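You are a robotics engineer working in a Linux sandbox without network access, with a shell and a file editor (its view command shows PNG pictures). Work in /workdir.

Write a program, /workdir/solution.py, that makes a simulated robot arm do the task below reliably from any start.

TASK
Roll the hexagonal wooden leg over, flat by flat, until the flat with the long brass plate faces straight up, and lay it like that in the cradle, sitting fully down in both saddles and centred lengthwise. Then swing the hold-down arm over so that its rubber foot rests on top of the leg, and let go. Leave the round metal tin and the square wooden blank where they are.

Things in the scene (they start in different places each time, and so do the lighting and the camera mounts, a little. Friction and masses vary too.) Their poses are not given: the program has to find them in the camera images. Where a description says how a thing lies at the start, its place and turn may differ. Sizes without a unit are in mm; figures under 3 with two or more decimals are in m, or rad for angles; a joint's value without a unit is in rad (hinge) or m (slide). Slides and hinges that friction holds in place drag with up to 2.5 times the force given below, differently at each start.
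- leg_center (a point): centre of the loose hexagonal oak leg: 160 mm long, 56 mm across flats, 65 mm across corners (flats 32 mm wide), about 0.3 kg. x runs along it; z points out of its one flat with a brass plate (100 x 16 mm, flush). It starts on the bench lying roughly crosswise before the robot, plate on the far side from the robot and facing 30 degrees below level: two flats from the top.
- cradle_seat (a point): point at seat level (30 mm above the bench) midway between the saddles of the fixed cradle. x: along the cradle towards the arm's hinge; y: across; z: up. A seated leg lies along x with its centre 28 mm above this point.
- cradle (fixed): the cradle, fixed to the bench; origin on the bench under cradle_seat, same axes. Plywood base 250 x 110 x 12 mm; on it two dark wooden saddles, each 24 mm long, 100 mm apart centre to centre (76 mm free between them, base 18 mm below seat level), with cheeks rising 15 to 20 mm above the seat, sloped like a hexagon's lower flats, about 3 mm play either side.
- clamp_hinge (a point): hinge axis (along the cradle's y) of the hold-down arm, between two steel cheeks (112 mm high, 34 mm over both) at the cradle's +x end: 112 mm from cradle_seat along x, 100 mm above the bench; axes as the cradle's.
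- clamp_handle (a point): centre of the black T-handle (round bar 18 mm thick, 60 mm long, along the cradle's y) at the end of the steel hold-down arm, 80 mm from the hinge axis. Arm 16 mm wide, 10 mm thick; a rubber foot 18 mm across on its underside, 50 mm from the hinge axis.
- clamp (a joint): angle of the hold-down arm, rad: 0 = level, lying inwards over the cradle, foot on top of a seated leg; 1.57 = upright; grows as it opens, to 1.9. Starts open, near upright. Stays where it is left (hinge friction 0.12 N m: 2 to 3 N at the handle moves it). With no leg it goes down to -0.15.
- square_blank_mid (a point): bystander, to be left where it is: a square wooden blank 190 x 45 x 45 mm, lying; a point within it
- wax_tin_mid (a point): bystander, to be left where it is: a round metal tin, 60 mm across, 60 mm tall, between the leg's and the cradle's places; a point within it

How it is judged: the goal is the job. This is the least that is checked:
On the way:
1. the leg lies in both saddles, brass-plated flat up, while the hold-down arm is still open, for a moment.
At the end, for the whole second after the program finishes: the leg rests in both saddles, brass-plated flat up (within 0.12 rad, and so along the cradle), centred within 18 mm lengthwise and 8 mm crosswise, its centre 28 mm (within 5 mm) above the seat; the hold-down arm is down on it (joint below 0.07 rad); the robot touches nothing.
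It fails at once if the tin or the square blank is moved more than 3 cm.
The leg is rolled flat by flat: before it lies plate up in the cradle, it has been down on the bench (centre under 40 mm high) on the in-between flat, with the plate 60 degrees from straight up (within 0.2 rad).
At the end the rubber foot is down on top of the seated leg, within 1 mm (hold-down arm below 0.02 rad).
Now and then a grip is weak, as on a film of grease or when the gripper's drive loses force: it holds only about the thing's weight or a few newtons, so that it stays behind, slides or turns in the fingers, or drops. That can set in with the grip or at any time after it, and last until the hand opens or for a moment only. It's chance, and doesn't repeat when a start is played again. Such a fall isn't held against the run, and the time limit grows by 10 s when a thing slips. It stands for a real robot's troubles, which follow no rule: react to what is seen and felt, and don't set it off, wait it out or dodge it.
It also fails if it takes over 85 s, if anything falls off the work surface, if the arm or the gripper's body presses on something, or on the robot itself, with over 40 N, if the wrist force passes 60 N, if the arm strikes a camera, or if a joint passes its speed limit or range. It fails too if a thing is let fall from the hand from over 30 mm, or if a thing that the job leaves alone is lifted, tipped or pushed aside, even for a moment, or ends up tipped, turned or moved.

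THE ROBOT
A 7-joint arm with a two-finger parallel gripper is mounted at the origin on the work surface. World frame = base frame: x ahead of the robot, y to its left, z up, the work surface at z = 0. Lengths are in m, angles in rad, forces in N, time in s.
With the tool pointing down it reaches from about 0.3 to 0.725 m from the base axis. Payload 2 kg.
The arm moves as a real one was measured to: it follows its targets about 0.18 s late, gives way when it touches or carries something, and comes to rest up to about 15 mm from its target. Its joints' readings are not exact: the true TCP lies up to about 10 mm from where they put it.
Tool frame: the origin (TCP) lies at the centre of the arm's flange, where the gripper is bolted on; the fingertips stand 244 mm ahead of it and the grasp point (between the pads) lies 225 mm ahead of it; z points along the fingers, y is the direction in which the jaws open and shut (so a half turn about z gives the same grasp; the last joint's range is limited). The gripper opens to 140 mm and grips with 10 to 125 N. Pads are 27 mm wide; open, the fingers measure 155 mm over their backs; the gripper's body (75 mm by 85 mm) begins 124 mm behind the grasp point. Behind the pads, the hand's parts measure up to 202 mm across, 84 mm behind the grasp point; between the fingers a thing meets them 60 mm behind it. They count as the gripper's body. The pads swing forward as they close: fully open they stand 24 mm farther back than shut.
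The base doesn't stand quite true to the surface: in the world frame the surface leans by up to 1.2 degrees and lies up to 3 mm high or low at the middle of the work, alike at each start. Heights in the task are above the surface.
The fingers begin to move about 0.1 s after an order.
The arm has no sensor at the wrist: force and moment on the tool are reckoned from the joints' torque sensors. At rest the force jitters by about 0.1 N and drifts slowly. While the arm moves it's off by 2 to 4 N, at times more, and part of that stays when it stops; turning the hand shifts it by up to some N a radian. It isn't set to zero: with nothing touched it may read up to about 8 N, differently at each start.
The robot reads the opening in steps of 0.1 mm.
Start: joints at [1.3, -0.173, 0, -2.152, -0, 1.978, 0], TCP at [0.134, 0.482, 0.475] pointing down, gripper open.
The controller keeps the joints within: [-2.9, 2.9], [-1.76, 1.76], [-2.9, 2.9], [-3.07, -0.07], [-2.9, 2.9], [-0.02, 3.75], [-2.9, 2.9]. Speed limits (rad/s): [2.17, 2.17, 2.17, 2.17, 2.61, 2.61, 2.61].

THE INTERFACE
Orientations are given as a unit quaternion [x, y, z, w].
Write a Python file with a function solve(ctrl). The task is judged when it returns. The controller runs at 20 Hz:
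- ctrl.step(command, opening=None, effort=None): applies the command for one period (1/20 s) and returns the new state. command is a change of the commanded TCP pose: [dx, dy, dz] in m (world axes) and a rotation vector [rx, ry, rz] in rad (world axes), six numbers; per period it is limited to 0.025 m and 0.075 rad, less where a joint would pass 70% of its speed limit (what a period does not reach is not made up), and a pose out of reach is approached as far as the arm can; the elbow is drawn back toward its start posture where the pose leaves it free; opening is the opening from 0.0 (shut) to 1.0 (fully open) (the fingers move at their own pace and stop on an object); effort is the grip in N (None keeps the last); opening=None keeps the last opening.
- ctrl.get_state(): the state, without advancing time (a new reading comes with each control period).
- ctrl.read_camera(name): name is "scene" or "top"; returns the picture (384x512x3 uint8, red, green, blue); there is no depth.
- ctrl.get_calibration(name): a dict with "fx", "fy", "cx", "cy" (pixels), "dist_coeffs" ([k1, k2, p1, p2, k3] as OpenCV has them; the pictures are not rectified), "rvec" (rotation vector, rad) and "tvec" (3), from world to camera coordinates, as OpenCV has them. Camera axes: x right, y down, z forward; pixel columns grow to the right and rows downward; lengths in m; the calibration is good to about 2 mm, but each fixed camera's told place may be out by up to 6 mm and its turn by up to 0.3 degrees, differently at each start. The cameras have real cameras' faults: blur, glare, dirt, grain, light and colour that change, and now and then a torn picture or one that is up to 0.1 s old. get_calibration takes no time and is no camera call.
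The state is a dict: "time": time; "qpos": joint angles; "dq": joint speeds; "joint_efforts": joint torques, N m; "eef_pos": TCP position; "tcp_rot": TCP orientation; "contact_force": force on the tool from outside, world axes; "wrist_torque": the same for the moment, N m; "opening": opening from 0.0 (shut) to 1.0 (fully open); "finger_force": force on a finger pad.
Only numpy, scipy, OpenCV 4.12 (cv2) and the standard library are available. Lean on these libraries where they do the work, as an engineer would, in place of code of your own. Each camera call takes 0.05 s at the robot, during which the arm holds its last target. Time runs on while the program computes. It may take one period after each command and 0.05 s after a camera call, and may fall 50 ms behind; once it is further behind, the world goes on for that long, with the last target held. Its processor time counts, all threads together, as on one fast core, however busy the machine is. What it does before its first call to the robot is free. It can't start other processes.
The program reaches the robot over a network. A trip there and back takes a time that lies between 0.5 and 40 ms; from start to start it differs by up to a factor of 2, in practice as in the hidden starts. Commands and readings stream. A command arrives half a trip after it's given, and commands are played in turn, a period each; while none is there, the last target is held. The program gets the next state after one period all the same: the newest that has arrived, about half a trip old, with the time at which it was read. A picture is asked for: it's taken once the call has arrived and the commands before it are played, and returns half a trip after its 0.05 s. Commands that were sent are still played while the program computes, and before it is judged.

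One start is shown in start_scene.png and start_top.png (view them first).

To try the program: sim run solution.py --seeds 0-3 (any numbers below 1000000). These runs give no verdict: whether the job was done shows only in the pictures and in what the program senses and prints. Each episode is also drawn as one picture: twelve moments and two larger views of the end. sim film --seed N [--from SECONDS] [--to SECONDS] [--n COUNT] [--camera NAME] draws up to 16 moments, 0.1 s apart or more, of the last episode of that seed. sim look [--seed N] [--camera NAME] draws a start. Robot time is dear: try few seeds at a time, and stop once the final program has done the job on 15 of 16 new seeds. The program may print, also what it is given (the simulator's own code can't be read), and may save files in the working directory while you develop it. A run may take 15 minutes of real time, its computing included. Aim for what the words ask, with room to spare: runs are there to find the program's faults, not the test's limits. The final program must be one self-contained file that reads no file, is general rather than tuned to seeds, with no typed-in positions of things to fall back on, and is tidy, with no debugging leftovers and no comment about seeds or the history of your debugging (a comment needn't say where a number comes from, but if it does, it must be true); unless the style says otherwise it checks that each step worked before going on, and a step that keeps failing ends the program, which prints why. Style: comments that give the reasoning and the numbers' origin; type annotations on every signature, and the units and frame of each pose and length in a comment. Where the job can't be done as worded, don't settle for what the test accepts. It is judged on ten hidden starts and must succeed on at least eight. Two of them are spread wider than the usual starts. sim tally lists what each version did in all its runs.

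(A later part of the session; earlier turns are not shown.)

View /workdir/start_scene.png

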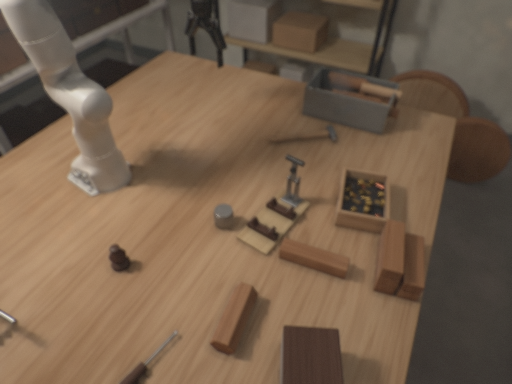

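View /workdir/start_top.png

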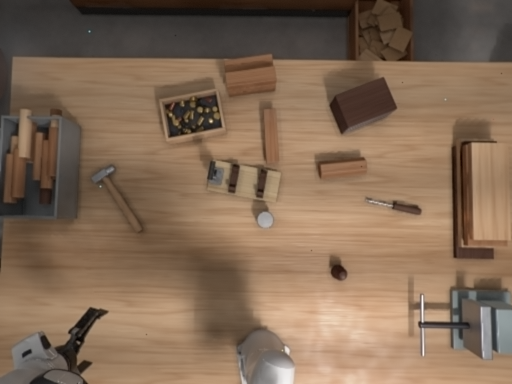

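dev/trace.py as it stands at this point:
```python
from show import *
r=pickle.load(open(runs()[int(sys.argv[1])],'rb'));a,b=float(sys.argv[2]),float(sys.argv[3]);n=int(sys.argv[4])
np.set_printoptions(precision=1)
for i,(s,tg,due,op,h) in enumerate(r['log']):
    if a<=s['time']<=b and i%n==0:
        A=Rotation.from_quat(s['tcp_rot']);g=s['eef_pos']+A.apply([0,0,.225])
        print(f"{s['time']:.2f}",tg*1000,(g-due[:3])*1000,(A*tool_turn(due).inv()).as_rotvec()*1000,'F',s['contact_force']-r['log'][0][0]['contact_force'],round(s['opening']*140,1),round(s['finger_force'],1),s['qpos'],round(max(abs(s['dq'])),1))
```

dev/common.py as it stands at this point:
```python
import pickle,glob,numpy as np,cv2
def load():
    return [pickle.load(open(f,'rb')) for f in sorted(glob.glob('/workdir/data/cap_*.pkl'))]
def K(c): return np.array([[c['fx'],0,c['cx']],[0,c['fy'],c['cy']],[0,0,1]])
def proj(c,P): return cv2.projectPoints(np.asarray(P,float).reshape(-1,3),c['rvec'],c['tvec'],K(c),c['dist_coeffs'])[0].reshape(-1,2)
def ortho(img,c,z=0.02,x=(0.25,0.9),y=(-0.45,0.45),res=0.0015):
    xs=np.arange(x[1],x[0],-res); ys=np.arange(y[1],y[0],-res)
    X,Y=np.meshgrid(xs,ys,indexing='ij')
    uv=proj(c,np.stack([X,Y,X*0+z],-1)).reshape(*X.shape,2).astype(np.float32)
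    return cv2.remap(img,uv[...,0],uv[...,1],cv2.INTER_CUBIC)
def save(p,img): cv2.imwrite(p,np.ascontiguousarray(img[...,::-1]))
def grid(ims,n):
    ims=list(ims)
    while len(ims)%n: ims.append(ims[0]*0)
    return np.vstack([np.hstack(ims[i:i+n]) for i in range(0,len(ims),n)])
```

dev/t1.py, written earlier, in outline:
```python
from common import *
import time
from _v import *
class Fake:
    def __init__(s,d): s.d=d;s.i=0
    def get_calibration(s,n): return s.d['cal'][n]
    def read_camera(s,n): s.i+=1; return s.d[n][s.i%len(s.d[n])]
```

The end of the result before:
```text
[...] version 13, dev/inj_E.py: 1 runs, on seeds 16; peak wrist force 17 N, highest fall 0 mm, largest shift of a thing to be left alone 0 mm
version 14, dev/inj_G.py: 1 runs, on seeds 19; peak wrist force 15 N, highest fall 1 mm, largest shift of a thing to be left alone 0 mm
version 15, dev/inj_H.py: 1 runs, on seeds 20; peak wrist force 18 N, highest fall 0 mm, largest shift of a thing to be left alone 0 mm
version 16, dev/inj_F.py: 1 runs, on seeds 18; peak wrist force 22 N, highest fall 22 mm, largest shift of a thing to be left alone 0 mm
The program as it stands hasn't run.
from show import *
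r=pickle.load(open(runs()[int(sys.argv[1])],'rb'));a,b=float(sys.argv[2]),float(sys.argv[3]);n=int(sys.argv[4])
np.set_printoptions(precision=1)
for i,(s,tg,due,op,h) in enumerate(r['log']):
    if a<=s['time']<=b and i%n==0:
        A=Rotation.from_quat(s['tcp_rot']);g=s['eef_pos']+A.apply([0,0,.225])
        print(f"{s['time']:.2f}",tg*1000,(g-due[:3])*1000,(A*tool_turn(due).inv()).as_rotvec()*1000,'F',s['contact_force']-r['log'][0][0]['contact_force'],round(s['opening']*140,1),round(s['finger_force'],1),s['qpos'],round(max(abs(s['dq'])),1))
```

```bash
cd /workdir/dev; ls ../data/run_*; python3 trace.py 3 48.0 51.2 2 | cut -c1-200; cat > t8.py <<'EOF'
from common import *
import t1
from _all import *
np.set_printoptions(precision=2,suppress=True,linewidth=250)
ims=[]
for fn in sorted(glob.glob('/workdir/data/run_*.pkl')):
    r=pickle.load(open(fn,'rb')); n=len(r['pics'])
    fr=lambda k:{n:[p[2] for p in r['pics'][k-6:k] if p[1]==n] for n in('top','scene')}
    d=dict(cal=r['cal'],**fr(6)); cams=[Camera(t1.Fake(d),n) for n in('top','scene')]
    for c in cams: c.capture()
    s=survey(cams); d.update(fr(n))
    for c in cams: c.capture()
    angles=np.arange(-.15,.3,.025)
    poses=np.c_[to_world(s.cradle,handle_centre(angles))[0],np.tile([s.cradle[3]+np.pi/2,0,0],(len(angles),1))]
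    for c in cams: print(c.name,HANDLE.scorer(c,poses[0])(poses))
    c=cams[1]; ims.append(np.vstack([t1.draw(c,np.median(d['scene'],0).astype(np.uint8),it,poses[6,:3],6,(70,60)) for it in ([],[(Model(HANDLE.dark),poses[6])])]))
save('/workdir/pics/o1.png',grid(ims,4))
EOF
python3 t8.py
```

View /workdir/pics/o1.png

```text
../data/run_1799220959801.pkl
../data/run_1799220961331.pkl
../data/run_1799220967084.pkl
../data/run_1799220968285.pkl
48.06 [  437.8   119.7    67.9 -1528.6  -530.4] [-22.4  -1.3   7.9] [-9.8 66.3  4.7] F [-5.9 -4.2  1.8] 103.8 6.6 [ 0.2  0.4  0.  -1.9  0.1  1.7  1.7] 0.0
48.16 [  438.4   119.8    69.  -1528.6  -530.4] [-22.4  -1.4   8. ] [-9.9 66.3  4.7] F [-6.1 -4.5  1.5] 103.9 6.6 [ 0.2  0.4  0.  -1.9  0.1  1.7  1.7] 0.0
48.26 [  441.1   119.9    73.5 -1528.6  -530.4] [-22.6  -1.3   7.4] [-9.7 65.8  4.7] F [-7.6 -4.7  1.2] 103.8 6.7 [ 0.2  0.4  0.  -1.9  0.1  1.7  1.7] 0.0
48.36 [  445.7   120.1    81.4 -1528.6  -530.4] [-23.8  -1.3   5.1] [-9.6 65.   4.6] F [-10.   -4.5  -2.1] 103.8 6.3 [ 0.2  0.4  0.  -1.9  0.1  1.7  1.7] 0.0
48.46 [  451.    120.3    90.5 -1528.6  -530.4] [-26.5  -1.4  -0.1] [-9.4 64.1  4.6] F [-14.3  -5.3  -5.6] 103.8 6.7 [ 0.2  0.4  0.  -1.9  0.1  1.7  1.7] 0.0
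48.56 [  456.2   120.5    99.4 -1528.6  -530.4] [-29.7  -1.3  -6.3] [-9.  62.9  4.8] F [-17.7  -4.9  -7.1] 103.8 7.5 [ 0.2  0.4  0.  -1.9  0.1  1.7  1.7] 0.1
48.66 [  460.5   120.7   106.7 -1528.6  -530.4] [-30.4  -0.5  -8.8] [-7.6 60.   5.6] F [-19.2  -2.1  -7.3] 103.8 8.1 [ 0.2  0.4  0.  -1.9  0.1  1.7  1.7] 0.2
48.76 [  460.5   120.7   106.7 -1528.6  -530.4] [-20.7   2.   -9. ] [-2.4 33.4  4.3] F [-0.  -1.7 -4.7] 104.0 0.0 [ 0.2  0.4  0.  -1.8  0.1  1.7  1.7] 0.5
48.86 [  460.5   120.7   106.7 -1528.6  -530.4] [19.1  7.4 -0.9] [ 14.4 -62.5  -5.5] F [ 6.2 -2.3 -0.3] 104.0 0.0 [ 0.2  0.4  0.  -1.8  0.1  1.7  1.7] 0.6
48.96 [  462.6   120.8   110.3 -1528.6  -530.4] [42.3  8.5 11.3] [  23.6 -112.2  -12.8] F [ 5.1 -2.9 -1. ] 104.0 0.0 [ 0.2  0.4  0.  -1.7  0.1  1.7  1.7] 0.3
49.06 [  462.9   120.8   110.8 -1528.6  -530.4] [50.3  8.2 15.3] [  27.  -130.7  -16.8] F [ 3.8 -2.9  1.3] 104.0 0.0 [ 0.2  0.4  0.  -1.7  0.1  1.7  1.7] 0.1
49.16 [  462.9   120.8   110.8 -1528.6  -530.4] [47.1  7.3 13.7] [  25.5 -121.1  -16.9] F [ 1.8 -1.5 -0.3] 104.0 0.0 [ 0.2  0.4  0.  -1.7  0.1  1.7  1.7] 0.2
49.26 [  462.9   120.8   110.8 -1528.6  -530.4] [37.6  5.8  9.3] [ 20.4 -90.8 -15.4] F [ 3.5 -3.   1. ] 104.0 0.0 [ 0.2  0.4  0.  -1.7  0.1  1.7  1.7] 0.2
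49.36 [  462.9   120.8   110.8 -1528.6  -530.4] [27.2  4.   3.8] [ 14.5 -55.7 -13.7] F [ 4.2 -0.6 -1.2] 104.0 0.0 [ 0.2  0.4  0.  -1.7  0.1  1.7  1.7] 0.2
49.46 [  462.9   120.8   110.8 -1528.6  -530.4] [18.8  2.6 -1. ] [  9.7 -26.9 -12.5] F [ 2.3 -1.3 -1.5] 104.0 0.0 [ 0.2  0.4  0.  -1.7  0.1  1.7  1.7] 0.1
49.56 [  462.9   120.8   110.8 -1528.6  -530.4] [12.3  1.5 -4. ] [  6.3  -6.6 -11.5] F [ 1.9 -1.3 -1.1] 104.0 0.0 [ 0.2  0.4  0.  -1.7  0.1  1.6  1.7] 0.1
49.66 [  463.    120.8   111.  -1528.6  -530.4] [ 7.4  1.  -5. ] [  4.2   6.1 -10.2] F [ 3.7 -1.7 -0.7] 104.0 0.0 [ 0.2  0.4  0.  -1.7  0.1  1.6  1.7] 0.1
49.76 [  463.    120.8   111.9 -1528.6  -530.4] [ 4.4  1.3 -5.4] [ 3.3 13.3 -8.4] F [ 1.9 -2.2 -0.5] 104.0 0.0 [ 0.2  0.4  0.  -1.7  0.1  1.6  1.7] 0.0
49.86 [  463.    120.8   120.4 -1528.6  -530.3] [ 2.7  1.9 -5.1] [ 2.9 16.7 -6.3] F [ 3.5 -2.8 -0.7] 104.0 0.0 [ 0.2  0.4  0.  -1.7  0.1  1.6  1.7] 0.1
49.96 [  462.6   121.6   141.8 -1526.7  -527.8] [ 0.8  2.3 -3.5] [ 2.9 18.9 -4. ] F [ 4.  -0.9 -2.5] 104.0 0.0 [ 0.2  0.4  0.  -1.7  0.1  1.6  1.7] 0.2
50.06 [  461.2   124.2   170.6 -1519.8  -518.7] [-2.1  2.3 -1.4] [ 3.7 19.5 -1.1] F [ 3.1 -2.6 -2.3] 104.0 0.0 [ 0.2  0.4  0.  -1.7  0.1  1.6  1.7] 0.4
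50.16 [  458.9   128.7   200.1 -1508.3  -503.4] [-4.7  2.3  2.4] [ 6.4 15.8  2.3] F [ 2.9 -2.3 -3.5] 104.0 0.0 [ 0.2  0.4  0.  -1.7  0.1  1.5  1.7] 0.5
50.26 [  455.4   135.2   226.  -1491.4  -481. ] [-5.7  3.   8.9] [10.5  7.1  5.5] F [ 2.8 -2.3 -2.3] 104.0 0.0 [ 0.2  0.3  0.  -1.7  0.1  1.5  1.7] 0.6
50.36 [  449.4   146.5   240.9 -1462.1  -442.1] [-5.8  4.8 14.7] [14.5 -6.2  8.7] F [ 3.7 -3.   1.5] 104.0 0.0 [ 0.2  0.3  0.  -1.7  0.1  1.5  1.7] 0.6
50.46 [  440.5   163.2   244.8 -1418.9  -384.9] [-3.4  7.7 18.9] [ 17.8 -20.4  13.5] F [ 4.5 -4.8  0.1] 104.0 0.0 [ 0.2  0.2  0.1 -1.7  0.1  1.5  1.7] 0.5
50.56 [  430.1   182.8   244.8 -1368.3  -317.7] [-1.7 11.5 21.4] [ 18.3 -20.7  18.4] F [ 3.  -3.1  1.8] 104.0 0.0 [ 0.2  0.1  0.1 -1.7  0.1  1.5  1.7] 0.5
50.66 [  419.    203.6   244.4 -1314.3  -246.1] [-0.  16.6 19.3] [ 17.2 -17.5  23.3] F [ 3.2 -2.8  1. ] 104.0 0.0 [ 0.3  0.1  0.1 -1.8  0.1  1.5  1.7] 0.7
50.76 [  407.5   225.3   243.1 -1258.3  -171.9] [ 0.2 22.  14.4] [ 14.7 -12.4  28.4] F [ 3.8 -1.   0.4] 104.0 0.0 [ 0.3  0.   0.1 -1.9  0.1  1.6  1.7] 0.9
50.86 [  396.1   246.8   240.4 -1202.5   -97.9] [-1.2 26.2  9.8] [12.  -7.7 32.2] F [ 4.8 -2.3  0.3] 104.0 0.0 [ 0.3 -0.   0.1 -2.   0.1  1.7  1.7] 0.9
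50.96 [  386.7   264.5   232.5 -1156.6   -37.1] [-3.5 27.9  6.7] [ 9.1 -4.1 33. ] F [ 3.2 -1.5  1. ] 104.0 0.0 [ 0.4 -0.1  0.2 -2.   0.1  1.8  1.7] 0.9
51.06 [  381.9   273.5   213.7 -1133.5    -6.5] [-6.  25.8  4.6] [ 3.8 -1.4 28.5] F [ 3.  -0.5  2.2] 104.0 0.0 [ 0.4 -0.2  0.2 -2.1  0.1  1.9  1.7] 0.9
51.16 [  380.9   275.3   186.6 -1128.6     0. ] [-8.4 20.   2.3] [-1.9  1.  19.5] F [3.5 0.1 2.6] 104.0 0.0 [ 0.4 -0.2  0.2 -2.2  0.1  2.   1.7] 0.9
top [0.45 0.48 0.51 0.54 0.58 0.63 0.66 0.68 0.69 0.69 0.67 0.65 0.61 0.55 0.47 0.38 0.34 0.38]
scene [0.3  0.28 0.36 0.48 0.58 0.64 0.68 0.68 0.63 0.52 0.37 0.23 0.16 0.19 0.24 0.24 0.2  0.16]
top [0.59 0.56 0.54 0.55 0.56 0.58 0.63 0.69 0.79 0.93 1.04 1.09 1.07 0.95 0.81 0.65 0.42 0.39]
scene [0.44 0.51 0.64 0.79 0.95 1.08 1.15 1.14 1.05 0.91 0.73 0.57 0.46 0.42 0.42 0.45 0.48 0.46]
top [0.81 0.84 0.88 0.92 0.96 1.   1.04 1.06 1.06 1.04 0.99 0.91 0.81 0.7  0.59 0.49 0.4  0.33]
scene [0.64 0.66 0.72 0.8  0.92 0.97 1.   0.96 0.82 0.7  0.6  0.54 0.51 0.54 0.58 0.64 0.6  0.53]
top [1.67 1.65 1.64 1.64 1.64 1.63 1.63 1.63 1.61 1.59 1.55 1.48 1.39 1.29 1.17 1.05 0.93 0.78]
scene [0.67 0.74 0.81 0.88 0.94 0.98 0.99 0.96 0.86 0.71 0.55 0.5  0.51 0.5  0.49 0.48 0.49 0.49]
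```

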